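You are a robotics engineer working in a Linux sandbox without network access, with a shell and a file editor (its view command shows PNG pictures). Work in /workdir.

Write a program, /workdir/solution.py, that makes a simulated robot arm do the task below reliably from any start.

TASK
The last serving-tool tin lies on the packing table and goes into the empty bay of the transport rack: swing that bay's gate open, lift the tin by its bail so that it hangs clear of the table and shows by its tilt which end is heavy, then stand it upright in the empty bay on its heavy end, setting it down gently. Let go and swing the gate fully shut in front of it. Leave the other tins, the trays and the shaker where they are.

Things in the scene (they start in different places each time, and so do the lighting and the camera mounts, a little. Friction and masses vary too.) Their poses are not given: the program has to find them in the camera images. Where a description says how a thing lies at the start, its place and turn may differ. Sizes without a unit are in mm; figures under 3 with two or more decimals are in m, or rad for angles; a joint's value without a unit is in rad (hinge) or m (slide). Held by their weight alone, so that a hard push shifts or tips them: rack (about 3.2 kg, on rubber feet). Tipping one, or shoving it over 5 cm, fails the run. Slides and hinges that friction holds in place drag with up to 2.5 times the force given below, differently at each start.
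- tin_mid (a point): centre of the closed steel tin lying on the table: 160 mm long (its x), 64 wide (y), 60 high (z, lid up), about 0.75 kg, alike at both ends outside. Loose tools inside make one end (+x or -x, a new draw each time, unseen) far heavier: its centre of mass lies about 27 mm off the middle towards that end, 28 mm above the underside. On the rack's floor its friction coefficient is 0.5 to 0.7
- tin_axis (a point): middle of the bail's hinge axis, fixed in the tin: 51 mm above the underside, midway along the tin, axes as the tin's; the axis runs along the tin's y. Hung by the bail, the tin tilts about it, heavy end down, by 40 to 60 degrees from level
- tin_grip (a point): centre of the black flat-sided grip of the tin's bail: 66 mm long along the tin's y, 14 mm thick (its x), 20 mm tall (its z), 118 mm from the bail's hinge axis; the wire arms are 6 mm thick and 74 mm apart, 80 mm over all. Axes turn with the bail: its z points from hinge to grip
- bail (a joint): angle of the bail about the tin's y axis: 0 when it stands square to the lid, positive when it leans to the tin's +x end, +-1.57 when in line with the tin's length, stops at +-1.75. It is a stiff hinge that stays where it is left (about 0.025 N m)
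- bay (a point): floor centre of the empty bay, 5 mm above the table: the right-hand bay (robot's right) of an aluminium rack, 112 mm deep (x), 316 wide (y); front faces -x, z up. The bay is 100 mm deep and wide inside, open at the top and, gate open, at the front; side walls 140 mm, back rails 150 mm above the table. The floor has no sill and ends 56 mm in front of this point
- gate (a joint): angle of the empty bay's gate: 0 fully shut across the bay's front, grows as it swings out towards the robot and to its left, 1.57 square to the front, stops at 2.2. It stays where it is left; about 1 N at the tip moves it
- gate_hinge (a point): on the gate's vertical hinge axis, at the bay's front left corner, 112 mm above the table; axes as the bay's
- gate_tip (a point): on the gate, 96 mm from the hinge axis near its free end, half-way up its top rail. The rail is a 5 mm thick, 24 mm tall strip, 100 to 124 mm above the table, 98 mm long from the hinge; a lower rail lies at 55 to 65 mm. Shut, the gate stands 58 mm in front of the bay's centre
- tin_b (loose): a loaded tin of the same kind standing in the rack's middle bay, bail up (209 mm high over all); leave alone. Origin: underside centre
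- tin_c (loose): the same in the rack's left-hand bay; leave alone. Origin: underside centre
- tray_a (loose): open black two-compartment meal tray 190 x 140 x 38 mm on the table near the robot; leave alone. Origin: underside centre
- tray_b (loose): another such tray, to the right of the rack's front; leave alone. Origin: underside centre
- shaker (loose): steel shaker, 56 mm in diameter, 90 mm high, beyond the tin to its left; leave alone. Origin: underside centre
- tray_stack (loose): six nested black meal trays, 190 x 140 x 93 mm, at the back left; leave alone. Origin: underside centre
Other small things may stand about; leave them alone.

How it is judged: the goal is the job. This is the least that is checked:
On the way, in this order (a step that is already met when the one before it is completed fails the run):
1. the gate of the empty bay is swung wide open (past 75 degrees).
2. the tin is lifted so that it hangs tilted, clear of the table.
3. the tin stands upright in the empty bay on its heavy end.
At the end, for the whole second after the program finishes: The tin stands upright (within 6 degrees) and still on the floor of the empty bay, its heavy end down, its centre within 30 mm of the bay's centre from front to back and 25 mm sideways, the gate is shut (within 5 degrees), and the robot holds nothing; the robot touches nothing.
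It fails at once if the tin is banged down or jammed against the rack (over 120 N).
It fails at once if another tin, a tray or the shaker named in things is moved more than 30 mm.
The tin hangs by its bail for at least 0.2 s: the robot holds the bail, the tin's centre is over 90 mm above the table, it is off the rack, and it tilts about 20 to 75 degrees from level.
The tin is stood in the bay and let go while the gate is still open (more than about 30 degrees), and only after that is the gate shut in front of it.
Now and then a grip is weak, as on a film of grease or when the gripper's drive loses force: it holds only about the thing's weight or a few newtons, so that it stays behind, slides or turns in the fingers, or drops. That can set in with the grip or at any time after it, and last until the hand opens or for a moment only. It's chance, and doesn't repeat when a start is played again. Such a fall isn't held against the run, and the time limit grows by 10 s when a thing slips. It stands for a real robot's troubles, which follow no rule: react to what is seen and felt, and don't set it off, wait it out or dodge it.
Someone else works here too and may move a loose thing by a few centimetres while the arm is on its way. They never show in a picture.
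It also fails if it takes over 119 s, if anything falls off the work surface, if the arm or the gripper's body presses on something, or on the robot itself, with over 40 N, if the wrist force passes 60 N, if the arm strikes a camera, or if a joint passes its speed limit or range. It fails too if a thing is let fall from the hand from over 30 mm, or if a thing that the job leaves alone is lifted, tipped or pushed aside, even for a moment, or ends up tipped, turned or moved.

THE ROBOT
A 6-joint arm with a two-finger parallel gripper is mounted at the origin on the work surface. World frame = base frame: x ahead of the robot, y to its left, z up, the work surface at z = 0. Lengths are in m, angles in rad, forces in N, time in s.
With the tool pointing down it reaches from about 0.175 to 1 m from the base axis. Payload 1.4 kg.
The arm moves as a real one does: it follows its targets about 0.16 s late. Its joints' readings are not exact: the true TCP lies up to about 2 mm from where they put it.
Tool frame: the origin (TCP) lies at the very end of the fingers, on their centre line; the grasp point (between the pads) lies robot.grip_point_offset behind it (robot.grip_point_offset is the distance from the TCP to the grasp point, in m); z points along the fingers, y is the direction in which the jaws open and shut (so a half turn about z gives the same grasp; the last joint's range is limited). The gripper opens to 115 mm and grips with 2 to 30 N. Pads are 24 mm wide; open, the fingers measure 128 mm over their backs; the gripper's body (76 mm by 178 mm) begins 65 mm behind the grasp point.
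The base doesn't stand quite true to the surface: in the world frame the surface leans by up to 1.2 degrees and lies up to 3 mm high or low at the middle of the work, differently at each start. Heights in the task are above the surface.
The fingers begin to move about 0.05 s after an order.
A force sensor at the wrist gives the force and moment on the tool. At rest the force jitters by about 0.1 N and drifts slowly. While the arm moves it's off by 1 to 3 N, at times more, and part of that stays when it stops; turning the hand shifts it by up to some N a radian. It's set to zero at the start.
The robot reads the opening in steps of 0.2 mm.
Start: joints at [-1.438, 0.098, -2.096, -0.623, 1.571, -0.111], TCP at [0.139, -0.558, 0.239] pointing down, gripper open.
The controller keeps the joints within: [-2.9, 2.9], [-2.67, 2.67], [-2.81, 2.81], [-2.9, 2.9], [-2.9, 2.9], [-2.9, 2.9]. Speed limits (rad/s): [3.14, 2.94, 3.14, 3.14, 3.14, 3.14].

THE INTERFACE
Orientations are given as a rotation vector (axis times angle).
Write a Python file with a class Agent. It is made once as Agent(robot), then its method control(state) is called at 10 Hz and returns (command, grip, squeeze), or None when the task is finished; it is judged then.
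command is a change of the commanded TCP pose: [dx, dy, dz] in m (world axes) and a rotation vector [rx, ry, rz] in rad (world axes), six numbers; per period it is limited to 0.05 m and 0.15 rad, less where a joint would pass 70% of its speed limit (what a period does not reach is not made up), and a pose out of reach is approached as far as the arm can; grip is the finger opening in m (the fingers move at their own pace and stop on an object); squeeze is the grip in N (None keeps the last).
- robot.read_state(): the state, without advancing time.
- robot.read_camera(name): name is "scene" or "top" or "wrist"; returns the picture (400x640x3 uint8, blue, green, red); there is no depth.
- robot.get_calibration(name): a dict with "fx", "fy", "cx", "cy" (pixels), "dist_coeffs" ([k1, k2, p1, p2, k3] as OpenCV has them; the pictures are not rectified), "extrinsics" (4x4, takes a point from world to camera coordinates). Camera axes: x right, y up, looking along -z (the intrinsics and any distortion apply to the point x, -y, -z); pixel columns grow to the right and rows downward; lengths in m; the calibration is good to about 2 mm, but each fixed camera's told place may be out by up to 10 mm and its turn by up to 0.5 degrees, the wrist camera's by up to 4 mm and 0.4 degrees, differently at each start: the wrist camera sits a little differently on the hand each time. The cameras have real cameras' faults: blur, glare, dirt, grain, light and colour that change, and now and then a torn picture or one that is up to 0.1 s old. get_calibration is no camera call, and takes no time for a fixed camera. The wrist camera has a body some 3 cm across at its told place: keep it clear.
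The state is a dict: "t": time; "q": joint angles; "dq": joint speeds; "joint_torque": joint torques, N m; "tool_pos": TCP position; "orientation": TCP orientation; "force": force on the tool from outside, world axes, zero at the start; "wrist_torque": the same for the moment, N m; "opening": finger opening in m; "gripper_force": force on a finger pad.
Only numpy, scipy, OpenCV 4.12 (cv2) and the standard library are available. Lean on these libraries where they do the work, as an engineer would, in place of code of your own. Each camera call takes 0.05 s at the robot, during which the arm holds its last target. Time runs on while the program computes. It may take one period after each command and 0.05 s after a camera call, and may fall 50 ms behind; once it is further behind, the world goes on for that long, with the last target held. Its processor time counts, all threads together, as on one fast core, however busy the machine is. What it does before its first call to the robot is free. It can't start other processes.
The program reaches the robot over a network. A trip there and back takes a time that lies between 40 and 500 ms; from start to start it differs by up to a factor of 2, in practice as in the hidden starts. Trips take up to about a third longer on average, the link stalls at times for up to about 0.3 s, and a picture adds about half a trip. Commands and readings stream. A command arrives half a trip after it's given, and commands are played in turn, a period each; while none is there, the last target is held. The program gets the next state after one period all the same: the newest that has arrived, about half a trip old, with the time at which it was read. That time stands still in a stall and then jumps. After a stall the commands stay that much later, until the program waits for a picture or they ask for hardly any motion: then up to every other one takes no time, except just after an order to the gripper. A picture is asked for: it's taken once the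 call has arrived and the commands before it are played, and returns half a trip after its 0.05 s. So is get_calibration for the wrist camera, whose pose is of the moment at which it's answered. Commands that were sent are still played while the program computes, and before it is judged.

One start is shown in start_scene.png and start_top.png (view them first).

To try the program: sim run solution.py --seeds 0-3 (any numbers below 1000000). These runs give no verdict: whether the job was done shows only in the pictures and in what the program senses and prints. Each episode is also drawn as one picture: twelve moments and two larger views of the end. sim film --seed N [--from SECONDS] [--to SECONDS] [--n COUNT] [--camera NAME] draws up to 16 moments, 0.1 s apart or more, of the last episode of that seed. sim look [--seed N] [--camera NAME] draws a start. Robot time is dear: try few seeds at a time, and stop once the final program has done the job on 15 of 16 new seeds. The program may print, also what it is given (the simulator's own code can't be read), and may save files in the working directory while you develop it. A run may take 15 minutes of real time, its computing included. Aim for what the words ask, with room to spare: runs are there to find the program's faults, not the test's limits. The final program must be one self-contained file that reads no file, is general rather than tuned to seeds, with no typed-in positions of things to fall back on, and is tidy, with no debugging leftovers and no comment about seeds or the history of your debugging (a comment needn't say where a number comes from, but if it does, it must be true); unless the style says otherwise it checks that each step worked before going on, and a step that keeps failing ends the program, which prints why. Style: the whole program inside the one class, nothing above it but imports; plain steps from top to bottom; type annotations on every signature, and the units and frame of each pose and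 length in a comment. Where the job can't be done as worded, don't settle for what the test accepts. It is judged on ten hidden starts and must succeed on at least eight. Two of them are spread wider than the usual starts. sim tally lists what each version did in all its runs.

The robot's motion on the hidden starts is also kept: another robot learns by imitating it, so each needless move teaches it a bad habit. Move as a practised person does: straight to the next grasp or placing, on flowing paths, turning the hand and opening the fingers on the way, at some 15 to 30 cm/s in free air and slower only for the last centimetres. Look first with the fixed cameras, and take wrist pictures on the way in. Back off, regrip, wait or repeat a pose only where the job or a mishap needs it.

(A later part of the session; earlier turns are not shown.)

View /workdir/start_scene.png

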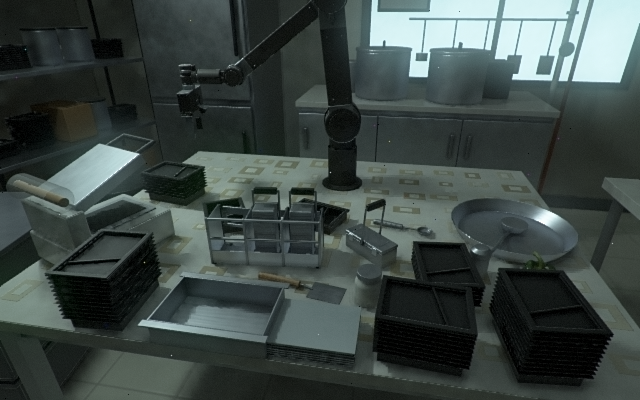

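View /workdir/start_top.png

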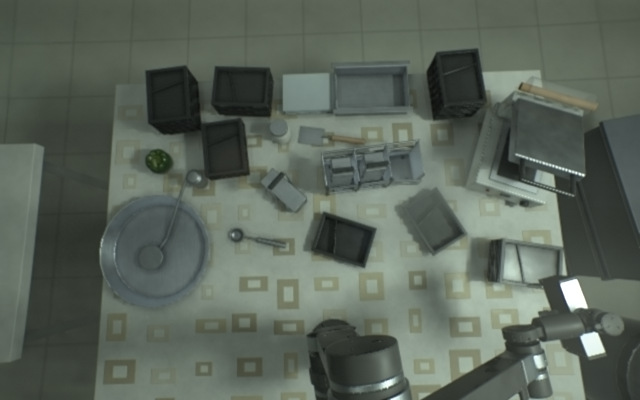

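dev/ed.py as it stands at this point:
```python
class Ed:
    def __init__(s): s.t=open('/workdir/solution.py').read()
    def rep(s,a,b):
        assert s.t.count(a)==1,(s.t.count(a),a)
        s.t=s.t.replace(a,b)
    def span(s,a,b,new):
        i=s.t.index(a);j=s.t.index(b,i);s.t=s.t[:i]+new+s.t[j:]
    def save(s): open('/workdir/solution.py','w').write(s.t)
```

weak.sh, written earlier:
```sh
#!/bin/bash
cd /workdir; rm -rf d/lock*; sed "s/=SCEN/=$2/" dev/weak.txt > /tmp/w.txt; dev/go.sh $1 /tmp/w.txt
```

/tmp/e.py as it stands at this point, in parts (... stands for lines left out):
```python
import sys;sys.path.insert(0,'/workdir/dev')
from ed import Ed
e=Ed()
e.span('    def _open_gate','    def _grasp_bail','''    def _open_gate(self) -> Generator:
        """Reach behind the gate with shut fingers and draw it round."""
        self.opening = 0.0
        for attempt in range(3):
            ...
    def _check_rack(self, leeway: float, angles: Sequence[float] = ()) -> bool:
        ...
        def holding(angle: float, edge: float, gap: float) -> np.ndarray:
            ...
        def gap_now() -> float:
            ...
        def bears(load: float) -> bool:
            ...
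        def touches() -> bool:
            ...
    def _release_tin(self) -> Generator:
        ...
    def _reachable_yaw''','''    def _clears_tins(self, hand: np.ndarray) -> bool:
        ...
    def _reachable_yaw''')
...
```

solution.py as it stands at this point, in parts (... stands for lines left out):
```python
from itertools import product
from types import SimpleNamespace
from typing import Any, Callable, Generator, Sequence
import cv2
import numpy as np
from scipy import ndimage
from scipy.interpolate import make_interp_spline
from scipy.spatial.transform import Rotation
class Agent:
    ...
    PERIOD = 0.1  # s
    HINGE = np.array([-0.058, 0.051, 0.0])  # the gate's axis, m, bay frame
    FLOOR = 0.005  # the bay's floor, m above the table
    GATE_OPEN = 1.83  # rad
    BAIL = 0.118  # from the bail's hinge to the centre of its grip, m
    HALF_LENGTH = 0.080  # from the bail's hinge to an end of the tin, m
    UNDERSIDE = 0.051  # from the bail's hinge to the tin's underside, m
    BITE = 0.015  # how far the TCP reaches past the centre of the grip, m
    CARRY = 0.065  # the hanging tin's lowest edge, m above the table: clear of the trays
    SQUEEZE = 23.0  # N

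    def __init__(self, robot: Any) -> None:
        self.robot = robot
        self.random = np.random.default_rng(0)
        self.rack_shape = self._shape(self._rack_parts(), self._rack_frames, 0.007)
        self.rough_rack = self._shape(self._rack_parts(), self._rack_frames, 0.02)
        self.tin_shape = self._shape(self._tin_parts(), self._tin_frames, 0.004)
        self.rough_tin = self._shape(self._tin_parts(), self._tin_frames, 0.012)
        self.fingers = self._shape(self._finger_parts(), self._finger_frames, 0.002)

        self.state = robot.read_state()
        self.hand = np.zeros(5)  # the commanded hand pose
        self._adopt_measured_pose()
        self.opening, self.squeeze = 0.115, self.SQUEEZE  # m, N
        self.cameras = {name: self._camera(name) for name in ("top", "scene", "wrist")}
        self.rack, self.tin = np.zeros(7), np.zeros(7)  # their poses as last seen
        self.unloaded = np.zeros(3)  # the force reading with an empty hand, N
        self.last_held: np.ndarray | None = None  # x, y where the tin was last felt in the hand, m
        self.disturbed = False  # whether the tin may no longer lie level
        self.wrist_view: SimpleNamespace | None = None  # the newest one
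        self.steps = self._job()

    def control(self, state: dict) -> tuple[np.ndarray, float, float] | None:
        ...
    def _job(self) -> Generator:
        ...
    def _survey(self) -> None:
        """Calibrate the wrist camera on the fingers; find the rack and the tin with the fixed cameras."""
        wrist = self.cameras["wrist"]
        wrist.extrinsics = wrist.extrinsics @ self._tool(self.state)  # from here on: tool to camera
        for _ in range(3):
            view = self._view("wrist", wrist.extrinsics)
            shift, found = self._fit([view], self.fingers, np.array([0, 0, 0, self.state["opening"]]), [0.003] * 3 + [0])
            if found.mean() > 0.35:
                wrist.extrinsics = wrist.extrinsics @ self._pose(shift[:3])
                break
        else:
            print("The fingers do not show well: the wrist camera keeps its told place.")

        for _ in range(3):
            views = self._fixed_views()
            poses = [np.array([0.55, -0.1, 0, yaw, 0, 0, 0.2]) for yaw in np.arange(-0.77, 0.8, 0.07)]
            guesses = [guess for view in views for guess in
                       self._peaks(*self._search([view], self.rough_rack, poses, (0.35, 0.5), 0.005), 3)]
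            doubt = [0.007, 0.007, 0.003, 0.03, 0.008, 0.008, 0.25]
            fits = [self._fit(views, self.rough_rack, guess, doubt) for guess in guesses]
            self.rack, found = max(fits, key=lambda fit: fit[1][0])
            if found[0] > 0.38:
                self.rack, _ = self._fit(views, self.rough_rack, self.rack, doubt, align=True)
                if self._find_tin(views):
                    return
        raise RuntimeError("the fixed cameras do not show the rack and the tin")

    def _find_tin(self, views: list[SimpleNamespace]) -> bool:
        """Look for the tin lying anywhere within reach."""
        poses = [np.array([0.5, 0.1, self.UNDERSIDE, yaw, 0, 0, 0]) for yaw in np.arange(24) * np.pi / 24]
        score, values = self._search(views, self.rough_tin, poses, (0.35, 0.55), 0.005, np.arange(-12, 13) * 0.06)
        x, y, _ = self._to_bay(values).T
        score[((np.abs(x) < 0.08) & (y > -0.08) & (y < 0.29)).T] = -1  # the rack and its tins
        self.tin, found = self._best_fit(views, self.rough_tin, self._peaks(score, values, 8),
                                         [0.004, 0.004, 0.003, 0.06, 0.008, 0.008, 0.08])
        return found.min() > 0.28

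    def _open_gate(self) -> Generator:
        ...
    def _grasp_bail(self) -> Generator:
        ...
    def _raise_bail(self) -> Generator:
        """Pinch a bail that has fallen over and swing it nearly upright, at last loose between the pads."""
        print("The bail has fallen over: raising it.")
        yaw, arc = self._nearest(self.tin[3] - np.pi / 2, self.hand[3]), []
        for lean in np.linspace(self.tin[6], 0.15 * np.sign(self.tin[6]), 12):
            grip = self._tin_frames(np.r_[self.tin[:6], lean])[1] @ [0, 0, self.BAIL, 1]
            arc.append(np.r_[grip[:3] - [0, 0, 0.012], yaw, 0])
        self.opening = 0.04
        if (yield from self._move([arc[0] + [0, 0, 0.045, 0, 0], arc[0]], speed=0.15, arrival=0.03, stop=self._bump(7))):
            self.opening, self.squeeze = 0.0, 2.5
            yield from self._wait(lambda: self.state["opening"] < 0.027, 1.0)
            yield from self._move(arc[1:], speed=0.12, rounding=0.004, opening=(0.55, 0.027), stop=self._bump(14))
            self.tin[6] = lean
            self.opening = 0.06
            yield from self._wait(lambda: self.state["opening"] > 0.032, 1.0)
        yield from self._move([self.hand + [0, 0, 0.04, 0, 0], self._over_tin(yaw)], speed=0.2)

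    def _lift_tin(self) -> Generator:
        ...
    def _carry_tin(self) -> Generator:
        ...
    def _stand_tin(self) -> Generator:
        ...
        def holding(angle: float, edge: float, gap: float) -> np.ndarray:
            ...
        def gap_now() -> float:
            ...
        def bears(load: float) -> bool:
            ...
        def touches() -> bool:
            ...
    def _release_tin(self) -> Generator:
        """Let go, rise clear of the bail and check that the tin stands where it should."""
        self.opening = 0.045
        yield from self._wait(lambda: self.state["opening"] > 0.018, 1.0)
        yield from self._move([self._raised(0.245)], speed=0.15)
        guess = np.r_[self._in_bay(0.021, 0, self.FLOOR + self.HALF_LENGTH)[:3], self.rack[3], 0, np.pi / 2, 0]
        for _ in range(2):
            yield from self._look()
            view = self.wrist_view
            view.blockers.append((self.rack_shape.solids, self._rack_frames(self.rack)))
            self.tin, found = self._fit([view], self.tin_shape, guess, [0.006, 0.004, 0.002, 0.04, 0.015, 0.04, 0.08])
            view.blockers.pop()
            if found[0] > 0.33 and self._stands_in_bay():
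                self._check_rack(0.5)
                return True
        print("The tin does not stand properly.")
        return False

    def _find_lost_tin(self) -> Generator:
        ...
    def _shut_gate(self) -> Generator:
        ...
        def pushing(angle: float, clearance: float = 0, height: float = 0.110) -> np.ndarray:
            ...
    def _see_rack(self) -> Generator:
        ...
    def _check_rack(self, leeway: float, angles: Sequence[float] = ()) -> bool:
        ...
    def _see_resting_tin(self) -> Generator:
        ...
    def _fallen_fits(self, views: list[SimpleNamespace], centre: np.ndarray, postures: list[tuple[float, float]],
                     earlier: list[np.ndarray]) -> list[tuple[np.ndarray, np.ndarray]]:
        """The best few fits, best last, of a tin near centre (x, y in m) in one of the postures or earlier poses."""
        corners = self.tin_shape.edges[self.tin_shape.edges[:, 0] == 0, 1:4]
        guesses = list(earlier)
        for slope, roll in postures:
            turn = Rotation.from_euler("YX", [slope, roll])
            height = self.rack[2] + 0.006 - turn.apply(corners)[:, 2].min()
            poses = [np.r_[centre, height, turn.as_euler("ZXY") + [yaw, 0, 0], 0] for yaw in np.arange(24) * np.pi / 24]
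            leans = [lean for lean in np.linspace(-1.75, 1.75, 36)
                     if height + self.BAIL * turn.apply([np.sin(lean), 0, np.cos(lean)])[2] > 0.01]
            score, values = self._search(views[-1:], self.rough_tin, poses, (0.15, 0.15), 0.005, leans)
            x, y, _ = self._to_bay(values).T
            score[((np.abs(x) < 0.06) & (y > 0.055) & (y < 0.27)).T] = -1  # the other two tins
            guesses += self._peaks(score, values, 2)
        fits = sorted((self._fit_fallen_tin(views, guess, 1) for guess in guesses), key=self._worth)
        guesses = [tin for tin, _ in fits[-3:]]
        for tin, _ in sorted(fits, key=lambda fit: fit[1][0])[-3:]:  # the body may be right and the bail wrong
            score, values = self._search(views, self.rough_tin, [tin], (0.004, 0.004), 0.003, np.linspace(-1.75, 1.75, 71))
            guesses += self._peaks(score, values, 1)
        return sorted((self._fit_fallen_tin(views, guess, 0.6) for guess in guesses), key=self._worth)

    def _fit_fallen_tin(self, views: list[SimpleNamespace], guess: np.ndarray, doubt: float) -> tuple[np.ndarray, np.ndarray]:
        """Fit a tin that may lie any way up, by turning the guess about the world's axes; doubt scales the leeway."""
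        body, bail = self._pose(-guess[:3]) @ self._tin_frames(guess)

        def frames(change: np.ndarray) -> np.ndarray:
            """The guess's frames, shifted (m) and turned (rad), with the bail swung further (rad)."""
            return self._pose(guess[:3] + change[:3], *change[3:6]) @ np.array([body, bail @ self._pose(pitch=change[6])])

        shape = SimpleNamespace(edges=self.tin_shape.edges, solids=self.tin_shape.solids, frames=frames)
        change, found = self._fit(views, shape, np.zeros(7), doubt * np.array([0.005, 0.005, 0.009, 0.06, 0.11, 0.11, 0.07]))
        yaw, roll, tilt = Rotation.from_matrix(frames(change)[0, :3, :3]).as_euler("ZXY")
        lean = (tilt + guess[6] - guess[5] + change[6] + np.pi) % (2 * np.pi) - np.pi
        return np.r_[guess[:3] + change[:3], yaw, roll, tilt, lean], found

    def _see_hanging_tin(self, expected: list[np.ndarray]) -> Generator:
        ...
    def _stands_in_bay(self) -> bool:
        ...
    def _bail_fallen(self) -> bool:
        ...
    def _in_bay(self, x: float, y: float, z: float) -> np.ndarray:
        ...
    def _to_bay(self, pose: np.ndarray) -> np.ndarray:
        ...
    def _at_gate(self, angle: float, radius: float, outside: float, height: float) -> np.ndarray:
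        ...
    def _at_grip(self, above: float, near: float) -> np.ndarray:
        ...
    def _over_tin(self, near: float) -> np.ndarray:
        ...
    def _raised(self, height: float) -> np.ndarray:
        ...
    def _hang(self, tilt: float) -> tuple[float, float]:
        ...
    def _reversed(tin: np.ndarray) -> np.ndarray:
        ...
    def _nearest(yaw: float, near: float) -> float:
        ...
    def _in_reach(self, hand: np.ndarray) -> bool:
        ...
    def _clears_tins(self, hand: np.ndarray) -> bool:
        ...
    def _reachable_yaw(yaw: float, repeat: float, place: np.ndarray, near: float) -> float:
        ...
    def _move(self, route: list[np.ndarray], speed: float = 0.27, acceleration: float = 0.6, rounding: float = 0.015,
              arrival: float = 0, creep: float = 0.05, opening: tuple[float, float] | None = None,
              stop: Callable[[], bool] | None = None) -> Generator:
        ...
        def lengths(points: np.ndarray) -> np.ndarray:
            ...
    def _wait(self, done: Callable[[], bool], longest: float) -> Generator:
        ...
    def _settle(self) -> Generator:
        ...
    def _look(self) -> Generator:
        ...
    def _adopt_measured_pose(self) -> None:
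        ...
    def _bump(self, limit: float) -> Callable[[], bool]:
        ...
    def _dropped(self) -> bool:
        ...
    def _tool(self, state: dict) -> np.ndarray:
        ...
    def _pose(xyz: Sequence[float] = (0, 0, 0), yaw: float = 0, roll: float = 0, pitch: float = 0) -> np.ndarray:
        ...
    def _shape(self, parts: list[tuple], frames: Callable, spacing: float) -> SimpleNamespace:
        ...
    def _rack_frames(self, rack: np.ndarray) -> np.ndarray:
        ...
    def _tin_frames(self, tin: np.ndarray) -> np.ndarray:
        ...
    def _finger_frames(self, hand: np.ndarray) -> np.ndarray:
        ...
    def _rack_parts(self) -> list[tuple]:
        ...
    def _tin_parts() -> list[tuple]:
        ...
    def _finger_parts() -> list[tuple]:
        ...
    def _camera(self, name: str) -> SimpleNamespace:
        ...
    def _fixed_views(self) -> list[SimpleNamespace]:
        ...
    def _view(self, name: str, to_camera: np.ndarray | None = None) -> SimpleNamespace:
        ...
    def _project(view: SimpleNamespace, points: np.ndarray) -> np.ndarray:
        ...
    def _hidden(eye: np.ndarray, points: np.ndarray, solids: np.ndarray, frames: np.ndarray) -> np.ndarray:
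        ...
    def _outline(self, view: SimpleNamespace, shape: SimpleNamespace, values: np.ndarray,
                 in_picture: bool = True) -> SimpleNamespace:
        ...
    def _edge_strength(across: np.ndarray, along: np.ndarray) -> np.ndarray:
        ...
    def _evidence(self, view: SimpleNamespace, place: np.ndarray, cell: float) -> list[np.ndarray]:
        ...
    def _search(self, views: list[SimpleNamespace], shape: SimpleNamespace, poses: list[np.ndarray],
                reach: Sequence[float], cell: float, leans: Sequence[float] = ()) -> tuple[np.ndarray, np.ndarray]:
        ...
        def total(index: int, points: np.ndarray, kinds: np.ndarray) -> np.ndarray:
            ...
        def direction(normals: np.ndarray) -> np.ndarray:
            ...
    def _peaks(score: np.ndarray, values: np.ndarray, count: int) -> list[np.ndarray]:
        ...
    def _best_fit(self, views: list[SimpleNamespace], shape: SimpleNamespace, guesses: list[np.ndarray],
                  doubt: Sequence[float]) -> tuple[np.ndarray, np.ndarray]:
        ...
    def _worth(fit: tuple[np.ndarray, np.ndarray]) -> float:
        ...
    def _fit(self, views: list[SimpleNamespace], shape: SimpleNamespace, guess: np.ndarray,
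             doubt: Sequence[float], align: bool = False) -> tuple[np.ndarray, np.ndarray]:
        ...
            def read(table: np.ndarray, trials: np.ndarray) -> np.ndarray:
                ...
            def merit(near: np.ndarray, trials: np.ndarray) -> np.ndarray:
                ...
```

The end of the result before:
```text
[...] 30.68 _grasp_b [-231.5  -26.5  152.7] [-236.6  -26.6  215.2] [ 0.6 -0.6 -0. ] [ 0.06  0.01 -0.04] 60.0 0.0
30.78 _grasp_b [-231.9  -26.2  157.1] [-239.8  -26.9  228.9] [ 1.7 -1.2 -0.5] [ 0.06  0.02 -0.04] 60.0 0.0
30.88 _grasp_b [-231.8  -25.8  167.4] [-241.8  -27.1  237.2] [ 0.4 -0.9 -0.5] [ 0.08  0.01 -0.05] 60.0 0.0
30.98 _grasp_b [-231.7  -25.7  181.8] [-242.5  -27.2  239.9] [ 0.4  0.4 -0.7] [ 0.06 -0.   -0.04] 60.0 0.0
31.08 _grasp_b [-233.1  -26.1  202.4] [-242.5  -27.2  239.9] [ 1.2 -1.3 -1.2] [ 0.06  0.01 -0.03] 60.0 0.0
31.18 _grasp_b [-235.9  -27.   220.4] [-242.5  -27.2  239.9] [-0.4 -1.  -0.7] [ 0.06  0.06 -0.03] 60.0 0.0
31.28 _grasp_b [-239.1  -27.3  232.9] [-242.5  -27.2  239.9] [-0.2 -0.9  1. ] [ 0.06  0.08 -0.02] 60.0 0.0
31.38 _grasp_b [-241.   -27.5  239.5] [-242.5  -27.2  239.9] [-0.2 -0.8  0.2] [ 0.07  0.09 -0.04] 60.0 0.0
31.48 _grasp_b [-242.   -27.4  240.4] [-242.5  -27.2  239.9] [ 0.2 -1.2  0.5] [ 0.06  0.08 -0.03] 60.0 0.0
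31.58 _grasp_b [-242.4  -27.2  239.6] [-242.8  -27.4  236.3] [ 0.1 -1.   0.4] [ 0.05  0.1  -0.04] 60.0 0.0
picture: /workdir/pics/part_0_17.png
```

```bash
cd /workdir && python3 - <<'E'
import sys; sys.path.insert(0,'/workdir/dev')
from ed import Ed
e=Ed()
e.span('''        yaw, arc = self._nearest(self.tin[3] - np.pi / 2, self.hand[3]), []''','''        self.opening = 0.04
        if (yield''','''        yaw, arc = self._nearest(self.tin[3] - np.pi / 2, self.hand[3]), []
        depth = min(0.026, self._tin_frames(self.tin)[1, 2] @ [0, 0, self.BAIL, 1] - self.rack[2] - 0.01)  # m
        for lean in np.linspace(self.tin[6], 0.15 * np.sign(self.tin[6]), 12):
            grip = self._tin_frames(np.r_[self.tin[:6], lean])[1] @ [0, 0, self.BAIL, 1]
            rolled = 0.014 * abs(lean - self.tin[6])  # how far the grip has rolled down the pad that pushes it, m
            arc.append(np.r_[grip[:3] + [0, 0, rolled - depth], yaw, 0])
''')
e.rep('arc[0] + [0, 0, 0.045, 0, 0], arc[0]], speed=0.15, arrival=0.03,','arc[0] + [0, 0, 0.055, 0, 0], arc[0]], speed=0.15, arrival=0.04,')
e.rep('opening=(0.55, 0.027), stop','stop')
e.rep('swing it nearly upright, at last loose between the pads.','swing it nearly upright, letting its grip roll between the pads.')
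e.rep('self.state["opening"] > 0.032, 1.0','self.state["opening"] > 0.028, 1.0')
e.save()
E
dev/weak.sh 17 "[('_stand_tin',0,999)]" | grep -v rough_
```

```text
seed 17: ran (52.27 s, 3.3 s of it while the program computed)
  peaks (forces smoothed over 0.04 s; joint_speed as a share of its limit): {'wrist_N': 11.23, 'joint_speed': 0.6}
  printed:
    0.1 fingers [ 0.0012  0.0005 -0.0044  0.1151] [0.65 0.68]
    SCENARIO ('_stand_tin', 0, 999)
    5.7 rack_shape [ 0.5971 -0.1604 -0.0031 -0.0339  0.0234 -0.0017  0.3088] [0.58 0.7 ]
    9.3 rack_shape [ 0.5973 -0.1605 -0.0034 -0.0331  0.0214 -0.0008  1.865 ] [0.49 0.35]
    12.5 tin_shape [ 0.4241  0.2618  0.049   1.3152 -0.009   0.0014  0.0823] [0.68 0.62]
    16.5 tin_shape [ 0.4246  0.2625  0.1535  1.3211  0.0071 -1.0173 -0.0136] [0.5  0.34]
    20.4 tin_shape [ 0.4706 -0.1623  0.1538  6.2483  0.0009  0.9817  0.0157] [0.5 0.4]
    20.4 rack_shape [ 0.598  -0.1603 -0.0028 -0.0269  0.0188  0.0051  1.8824] [0.47 0.46]
    WEAK at 19.9833
    The tin slipped out of the fingers in the bay.
    22.9 tin_shape [ 0.3574 -0.1873  0.0468  0.1954 -0.1028  0.1042 -1.8108] [0.63 0.46]
    22.9 tin_shape [ 0.3823 -0.1822  0.0424  0.1897 -0.0171 -0.0479 -1.4177] [0.62 0.6 ]
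    22.9 tin_shape [ 0.3823 -0.1821  0.0425  0.1887 -0.0185 -0.0485 -1.4193] [0.63 0.59]
    22.9 tin_shape [ 0.3575 -0.1872  0.0468  0.1851 -0.0955  0.1103 -1.6242] [0.63 0.33]
    22.9 rack_shape [ 0.5977 -0.1603 -0.0027 -0.0249  0.0185  0.0051  1.8775] [0.46 0.44]
    25.8 tin_shape [ 0.3822 -0.1798  0.0464  0.1667  0.0131 -0.0272 -1.3867] [0.69 0.51]
    25.8 tin_shape [ 0.3824 -0.18    0.0455  0.1668  0.0177 -0.0346 -1.3755] [0.68 0.5 ]
    25.8 tin_shape [ 0.3768 -0.2544  0.0522  0.1547 -0.1952 -0.0858 -0.9898] [0.44 0.32]
    25.8 tin_shape [ 0.3824 -0.1799  0.0461  0.1681  0.0156 -0.0288 -1.3921] [0.68 0.51]
    The bail has fallen over: raising it.
    32.3 tin_shape [ 0.3869 -0.183   0.0416  0.1706  0.0351 -0.0508 -0.1888] [0.33 0.69]
    32.3 tin_shape [ 0.3455 -0.1891  0.0413  0.16    0.0202 -0.0236  0.1448] [0.62 0.54]
    32.3 tin_shape [ 0.3447 -0.1886  0.0435  0.1606  0.0151 -0.0188  0.1474] [0.61 0.53]
    36.4 tin_shape [ 0.3428 -0.1883  0.1515  3.3111 -0.0271 -0.9797 -0.0384] [0.6  0.36]
    38.4 tin_shape [ 0.4717 -0.1611  0.1579  6.2556  0.0273  0.9786  0.0371] [0.53 0.34]
    38.4 rack_shape [ 0.5975 -0.1606 -0.0027 -0.0259  0.0172  0.0089  1.8755] [0.5  0.47]
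    45.4 tin_shape [ 0.6254 -0.166   0.081  -0.0274 -0.0046  1.5284 -0.0224] [0.49 0.7 ]
    45.4 rack_shape [ 0.5977 -0.1625 -0.0033 -0.0262  0.018   0.0078  1.881 ] [0.48 0.6 ]
    50.8 rack_shape [ 0.5983 -0.162  -0.0039 -0.0206  0.0145  0.0063  0.0122] [0.4 0.5]
    Done: the tin stands in its bay on its heavy end, and the gate is shut.
    /workdir/d/run_225296183.pkl
    {'open_': 4.8, 'grasp': 5.0, 'lift_': 8.0, 'carry': 8.6, 'stand': 11.3, 'find_': 3.1, 'relea': 3.2, 'shut_': 3.4, '': 1.2} maxq6 2.57
seed 17 drawn, picture: /workdir/pics/film_39_17.png
1 run
```

```bash
cd /workdir && sed -i 's/rolled = 0.014 \* abs/rolled = 0.006 * abs/; s/depth = min(0.026,/depth = min(0.022,/' solution.py && dev/weak.sh 17 "[('_stand_tin',0,999)]" | grep -v rough_ | sed -n '1,2p;16,40p'
```

```text
seed 17: ran (51.96 s, 3.28 s of it while the program computed)
  peaks (forces smoothed over 0.04 s; joint_speed as a share of its limit): {'wrist_N': 11.02, 'joint_speed': 0.6}
    22.9 tin_shape [ 0.3575 -0.1842  0.0519  0.2052 -0.1064  0.0384 -1.8263] [0.61 0.44]
    22.9 tin_shape [ 0.3817 -0.1806  0.0428  0.1883 -0.0163 -0.0434 -1.4168] [0.6  0.59]
    22.9 rack_shape [ 0.5981 -0.1604 -0.0029 -0.0253  0.0182  0.0025  1.8777] [0.46 0.44]
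    25.8 tin_shape [ 0.3819 -0.1785  0.0459  0.1653  0.0174 -0.0298 -1.3884] [0.69 0.54]
    25.8 tin_shape [ 0.3819 -0.1784  0.0458  0.1636  0.0171 -0.0313 -1.3779] [0.68 0.53]
    25.8 tin_shape [ 0.3819 -0.1784  0.0464  0.1645  0.0176 -0.025  -1.3939] [0.67 0.53]
    The bail has fallen over: raising it.
    32.1 tin_shape [ 0.3813 -0.1821  0.0428  0.154   0.001  -0.0589 -0.18  ] [0.44 0.71]
    32.1 tin_shape [ 0.4064 -0.1777  0.0463  0.1532 -0.0012 -0.0353 -0.3852] [0.67 0.54]
    32.1 tin_shape [ 0.4065 -0.1777  0.0464  0.1526 -0.0004 -0.0298 -0.3863] [0.66 0.54]
    36.5 tin_shape [ 0.4076 -0.1798  0.1515  3.2998 -0.0186 -1.0245  0.0031] [0.61 0.49]
    38.3 tin_shape [ 0.4743 -0.1655  0.1554  6.2568  0.0199  1.0032  0.0022] [0.53 0.44]
    38.3 rack_shape [ 0.5974 -0.1605 -0.0024 -0.0257  0.0171  0.0077  1.8777] [0.48 0.46]
    45.1 tin_shape [ 0.6244 -0.166   0.081  -0.0303 -0.0049  1.529  -0.0425] [0.5  0.74]
    45.1 rack_shape [ 0.5977 -0.1626 -0.0026 -0.0249  0.0176  0.0068  1.8879] [0.45 0.62]
    50.4 rack_shape [ 0.5981 -0.1619 -0.0038 -0.0198  0.0153  0.0074  0.0142] [0.4  0.51]
    Done: the tin stands in its bay on its heavy end, and the gate is shut.
    /workdir/d/run_225345009.pkl
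    {'open_': 5.4, 'grasp': 4.7, 'lift_': 8.0, 'carry': 8.5, 'stand': 10.8, 'find_': 2.8, 'relea': 3.7, 'shut_': 2.7, '': 1.0} maxq6 2.57
seed 17 drawn, picture: /workdir/pics/film_40_17.png
1 run
```

```bash
cd /workdir && sed -i 's/rolled = 0.006 \* abs/rolled = 0.009 * abs/; s/depth = min(0.022,/depth = min(0.024,/' solution.py && awk 'length>122{print FILENAME":"NR": "length}' solution.py; python3 - <<'E'
import ast
t=ast.parse(open('/workdir/solution.py').read())
print([type(n).__name__ for n in t.body])
for n in ast.walk(t):
    if isinstance(n,ast.FunctionDef):
        if n.returns is None or any(a.annotation is None and a.arg!='self' for a in n.args.args): print('anno',n.name)
        if not ast.get_docstring(n): print('doc',n.name)
src=open('/workdir/solution.py').read()
import re
for n in ast.walk(t):
    if isinstance(n,ast.FunctionDef) and len(re.findall(r'\b'+n.name+r'\b',src))<2: print('unused',n.name)
E
grep -n "\.name\b\|name=name" solution.py; sed -n 179,198p solution.py
```

```text
solution.py:434: 123
solution.py:438: 126
solution.py:447: 125
['ImportFrom', 'ImportFrom', 'ImportFrom', 'Import', 'Import', 'ImportFrom', 'ImportFrom', 'ImportFrom', 'ClassDef']
doc __init__
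unused __init__
unused control
767:        return SimpleNamespace(name=name, light=light, slope=slope / (0.012 + 0.6 * busy)[..., None],
    def _raise_bail(self) -> Generator:
        """Pinch a bail that has fallen over and swing it nearly upright, letting its grip roll between the pads."""
        print("The bail has fallen over: raising it.")
        yaw, arc = self._nearest(self.tin[3] - np.pi / 2, self.hand[3]), []
        depth = min(0.024, self._tin_frames(self.tin)[1, 2] @ [0, 0, self.BAIL, 1] - self.rack[2] - 0.01)  # m
        for lean in np.linspace(self.tin[6], 0.15 * np.sign(self.tin[6]), 12):
            grip = self._tin_frames(np.r_[self.tin[:6], lean])[1] @ [0, 0, self.BAIL, 1]
            rolled = 0.009 * abs(lean - self.tin[6])  # how far the grip has rolled down the pad that pushes it, m
            arc.append(np.r_[grip[:3] + [0, 0, rolled - depth], yaw, 0])
        self.opening = 0.04
        if (yield from self._move([arc[0] + [0, 0, 0.055, 0, 0], arc[0]], speed=0.15, arrival=0.04, stop=self._bump(7))):
            self.opening, self.squeeze = 0.0, 2.5
            yield from self._wait(lambda: self.state["opening"] < 0.027, 1.0)
            yield from self._move(arc[1:], speed=0.12, rounding=0.004, stop=self._bump(14))
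            self.tin[6] = lean
            self.opening = 0.06
            yield from self._wait(lambda: self.state["opening"] > 0.028, 1.0)
        yield from self._move([self.hand + [0, 0, 0.04, 0, 0], self._over_tin(yaw)], speed=0.2)

    def _lift_tin(self) -> Generator:
```

```bash
cd /workdir && grep -n "\.name" dev/wrap.txt | head; python3 - <<'E'
import sys; sys.path.insert(0,'/workdir/dev')
from ed import Ed
e=Ed()
e.rep('SimpleNamespace(name=name, light=light,','SimpleNamespace(light=light,')
e.rep('''            poses = [np.array([0.55, -0.1, 0, yaw''','''            # The search spreads over the table from the middle of the arm's reach (m), at each yaw (rad).
            poses = [np.array([0.55, -0.1, 0, yaw''')
e.rep('''"""Look for the tin lying anywhere within reach."""''','''"""Look for the tin lying anywhere within reach: the search spreads over the table from its middle (m)."""''')
e.rep('''            score, values = self._search(views, self.rough_tin, [tin], (0.004, 0.004), 0.003, np.linspace(-1.75, 1.75, 71))
''','''            leans = np.linspace(-1.75, 1.75, 71)
            score, values = self._search(views, self.rough_tin, [tin], (0.004, 0.004), 0.003, leans)
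''')
e.rep('''    def _fit_fallen_tin(self, views: list[SimpleNamespace], guess: np.ndarray, doubt: float) -> tuple[np.ndarray, np.ndarray]:''','''    def _fit_fallen_tin(self, views: list[SimpleNamespace], guess: np.ndarray,
                        doubt: float) -> tuple[np.ndarray, np.ndarray]:''')
e.rep('''        change, found = self._fit(views, shape, np.zeros(7), doubt * np.array([0.005, 0.005, 0.009, 0.06, 0.11, 0.11, 0.07]))
''','''        leeway = doubt * np.array([0.005, 0.005, 0.009, 0.06, 0.11, 0.11, 0.07])
        change, found = self._fit(views, shape, np.zeros(7), leeway)
''')
e.rep('''    def __init__(self, robot: Any) -> None:
''','''    def __init__(self, robot: Any) -> None:
        """Build the shapes to be looked for, then read the arm's state and the cameras' calibration."""
''')
e.save()
E
sim run solution.py --seeds 100-103
```

```text
seed 100: ran (33.05 s, 1.8 s of it while the program computed)
  peaks (forces smoothed over 0.04 s; joint_speed as a share of its limit): {'wrist_N': 8.76, 'joint_speed': 0.34}
  printed:
    Done: the tin stands in its bay on its heavy end, and the gate is shut.
seed 101: ran (35.08 s, 1.73 s of it while the program computed)
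  peaks (forces smoothed over 0.04 s; joint_speed as a share of its limit): {'wrist_N': 10.55, 'joint_speed': 0.54}
  printed:
    Done: the tin stands in its bay on its heavy end, and the gate is shut.
seed 102: ran (33.45 s, 1.69 s of it while the program computed)
  peaks (forces smoothed over 0.04 s; joint_speed as a share of its limit): {'wrist_N': 8.37, 'joint_speed': 0.58}
  printed:
    Done: the tin stands in its bay on its heavy end, and the gate is shut.
seed 103: ran (35.68 s, 1.78 s of it while the program computed)
  peaks (forces smoothed over 0.04 s; joint_speed as a share of its limit): {'wrist_N': 9.47, 'joint_speed': 0.38}
  printed:
    Done: the tin stands in its bay on its heavy end, and the gate is shut.
seed 100 drawn, picture: /workdir/pics/film_44_100.png
seed 101 drawn, picture: /workdir/pics/film_44_101.png
seed 102 drawn, picture: /workdir/pics/film_44_102.png
seed 103 drawn, picture: /workdir/pics/film_44_103.png
4 run
```

View /workdir/pics/film_44_100.png

View /workdir/pics/film_44_101.png

View /workdir/pics/film_44_102.png

View /workdir/pics/film_44_103.png

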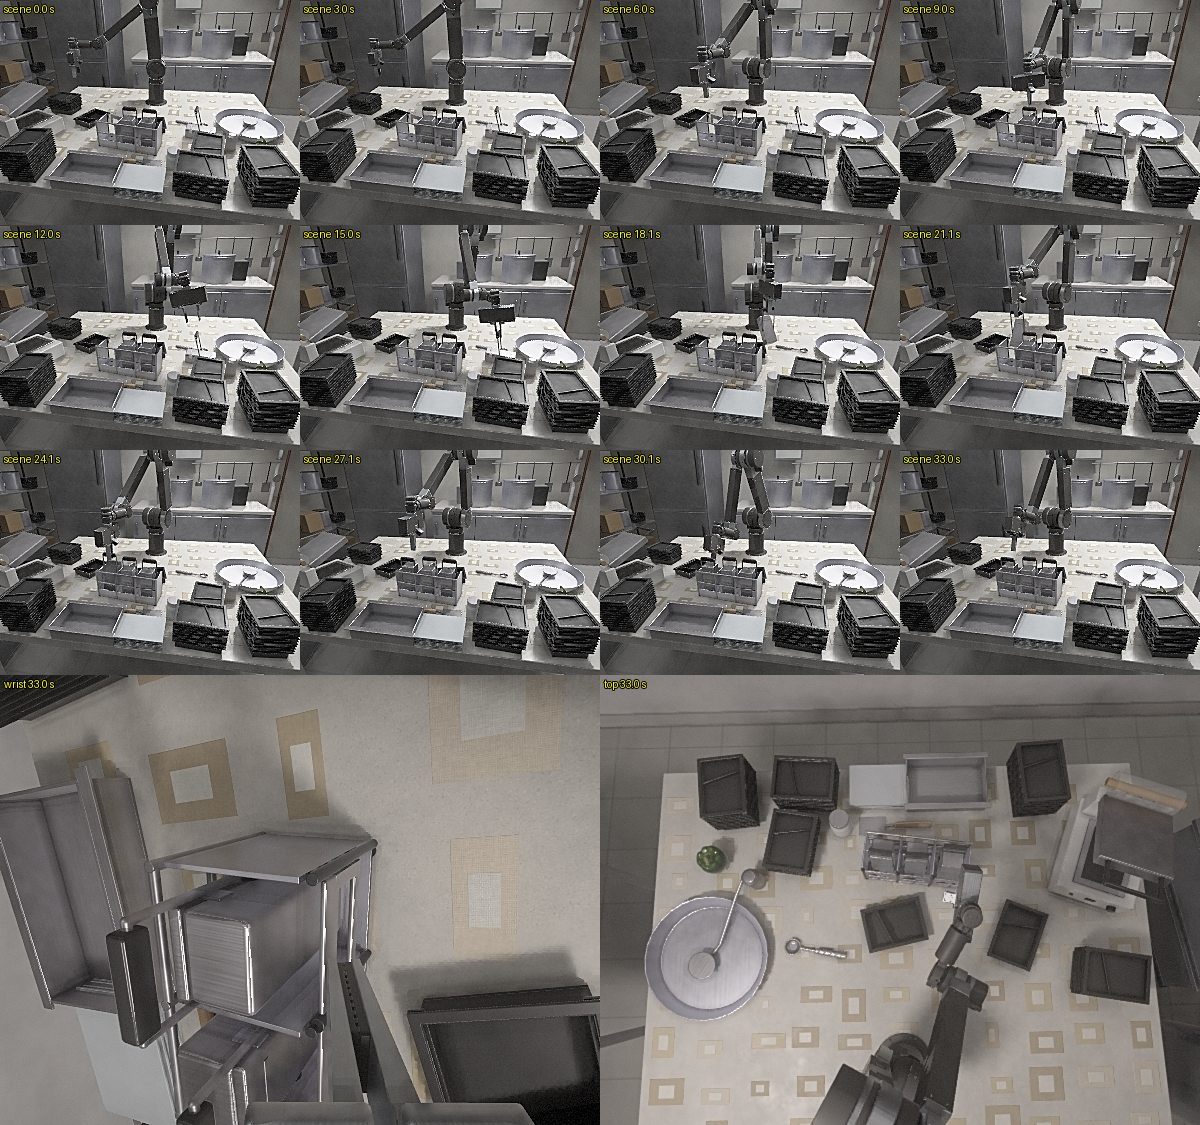

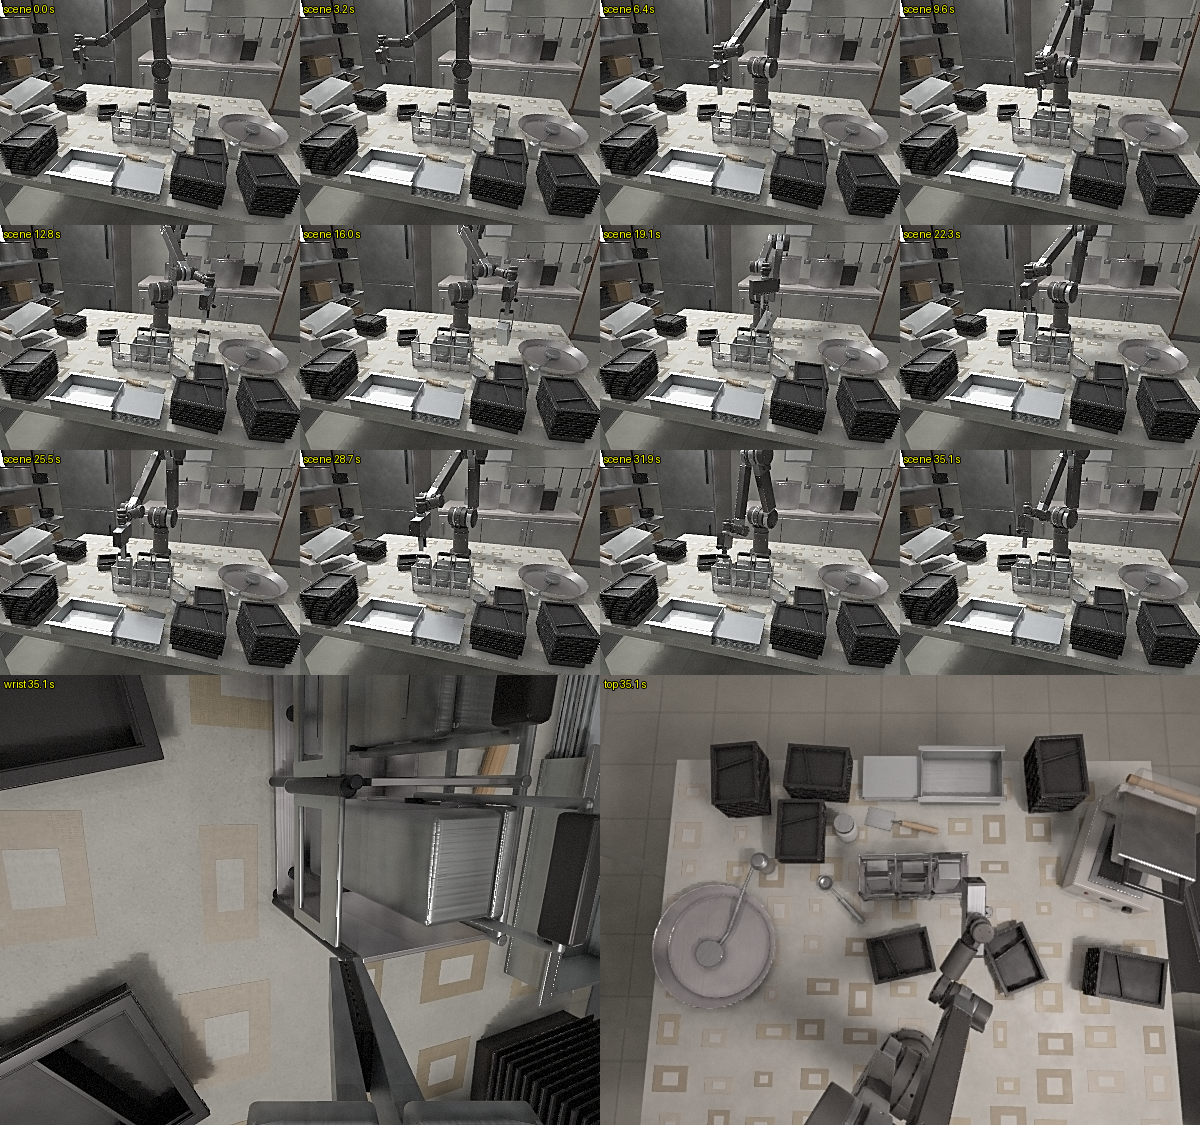

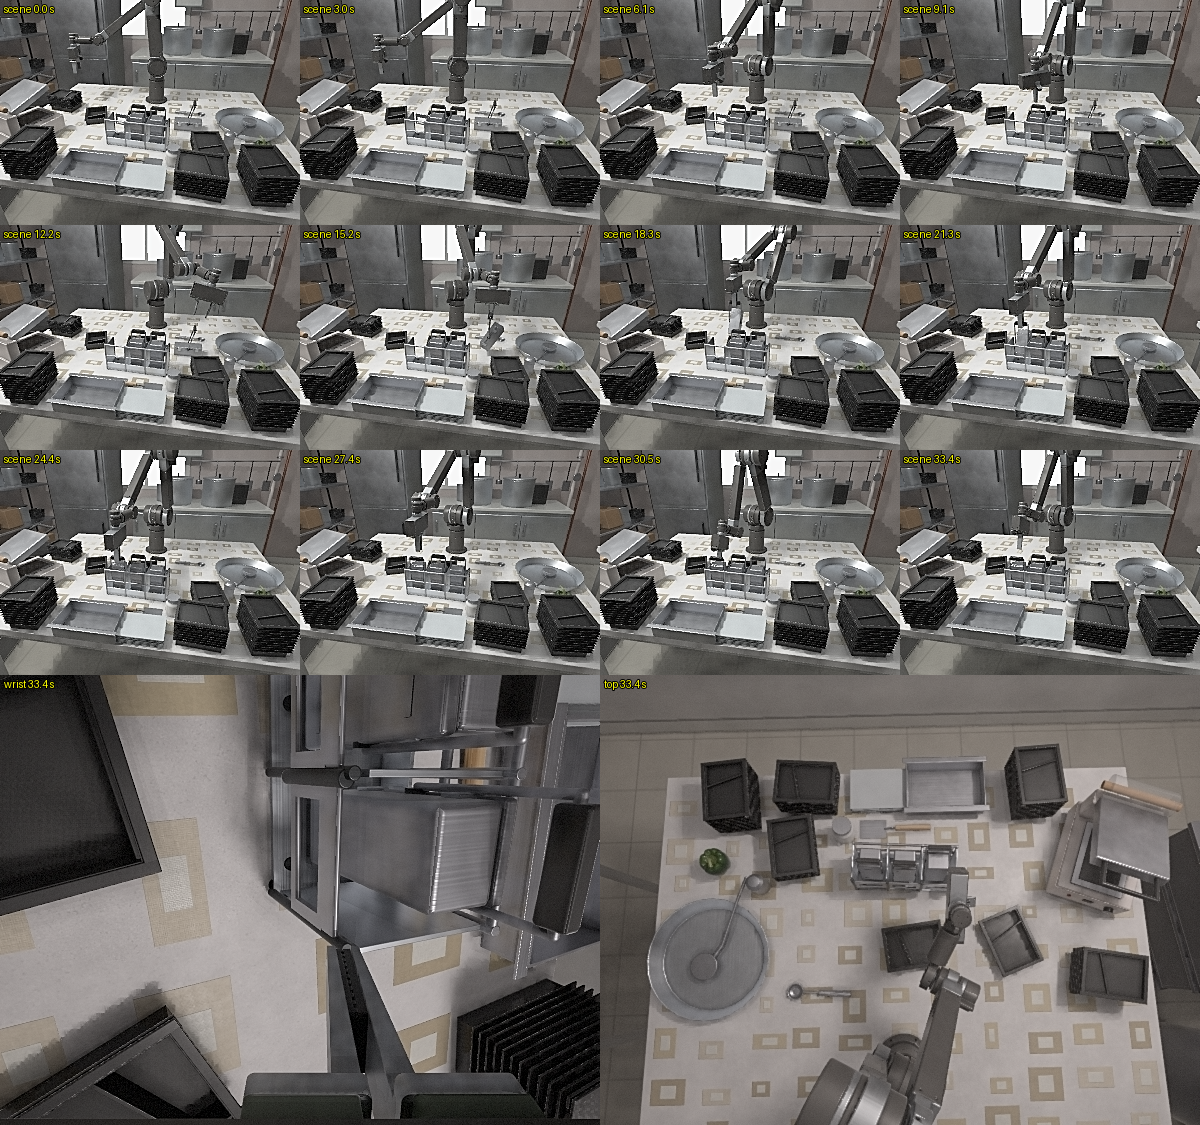

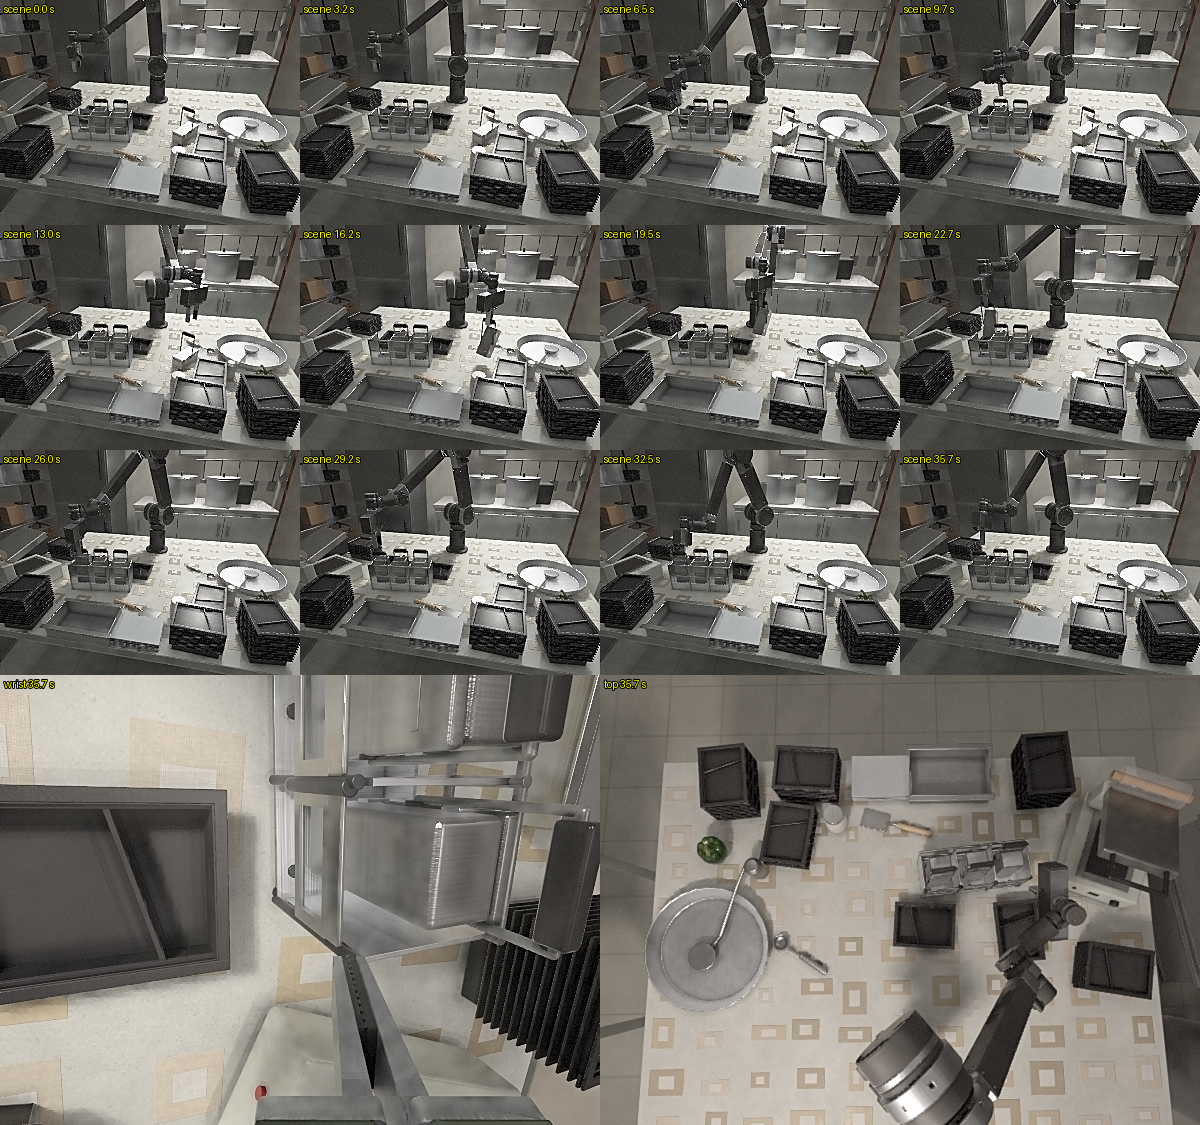

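```bash
cd /workdir && sim run solution.py --seeds 104-109
```

```text
seed 104: ran (32.31 s, 1.84 s of it while the program computed)
  peaks (forces smoothed over 0.04 s; joint_speed as a share of its limit): {'wrist_N': 7.83, 'joint_speed': 0.52}
  printed:
    Done: the tin stands in its bay on its heavy end, and the gate is shut.
seed 105: ran (33.97 s, 1.71 s of it while the program computed)
  peaks (forces smoothed over 0.04 s; joint_speed as a share of its limit): {'wrist_N': 11.03, 'joint_speed': 0.62}
  printed:
    Done: the tin stands in its bay on its heavy end, and the gate is shut.
seed 106: ran (34.47 s, 1.85 s of it while the program computed)
  peaks (forces smoothed over 0.04 s; joint_speed as a share of its limit): {'wrist_N': 12.64, 'joint_speed': 0.31}
  printed:
    Done: the tin stands in its bay on its heavy end, and the gate is shut.
seed 107: ran (34.46 s, 1.88 s of it while the program computed)
  peaks (forces smoothed over 0.04 s; joint_speed as a share of its limit): {'wrist_N': 23.74, 'joint_speed': 0.3}
  printed:
    Done: the tin stands in its bay on its heavy end, and the gate is shut.
seed 108: ran (35.95 s, 2.14 s of it while the program computed)
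  peaks (forces smoothed over 0.04 s; joint_speed as a share of its limit): {'wrist_N': 10.35, 'joint_speed': 0.53}
  printed:
    Done: the tin stands in its bay on its heavy end, and the gate is shut.
seed 109: ran (36.6 s, 1.68 s of it while the program computed)
  peaks (forces smoothed over 0.04 s; joint_speed as a share of its limit): {'wrist_N': 10.12, 'joint_speed': 0.35}
  printed:
    Done: the tin stands in its bay on its heavy end, and the gate is shut.
seed 104 drawn, picture: /workdir/pics/film_50_104.png
seed 105 drawn, picture: /workdir/pics/film_50_105.png
seed 106 drawn, picture: /workdir/pics/film_50_106.png
seed 107 drawn, picture: /workdir/pics/film_50_107.png
seed 108 drawn, picture: /workdir/pics/film_50_108.png
seed 109 drawn, picture: /workdir/pics/film_50_109.png
6 run
```

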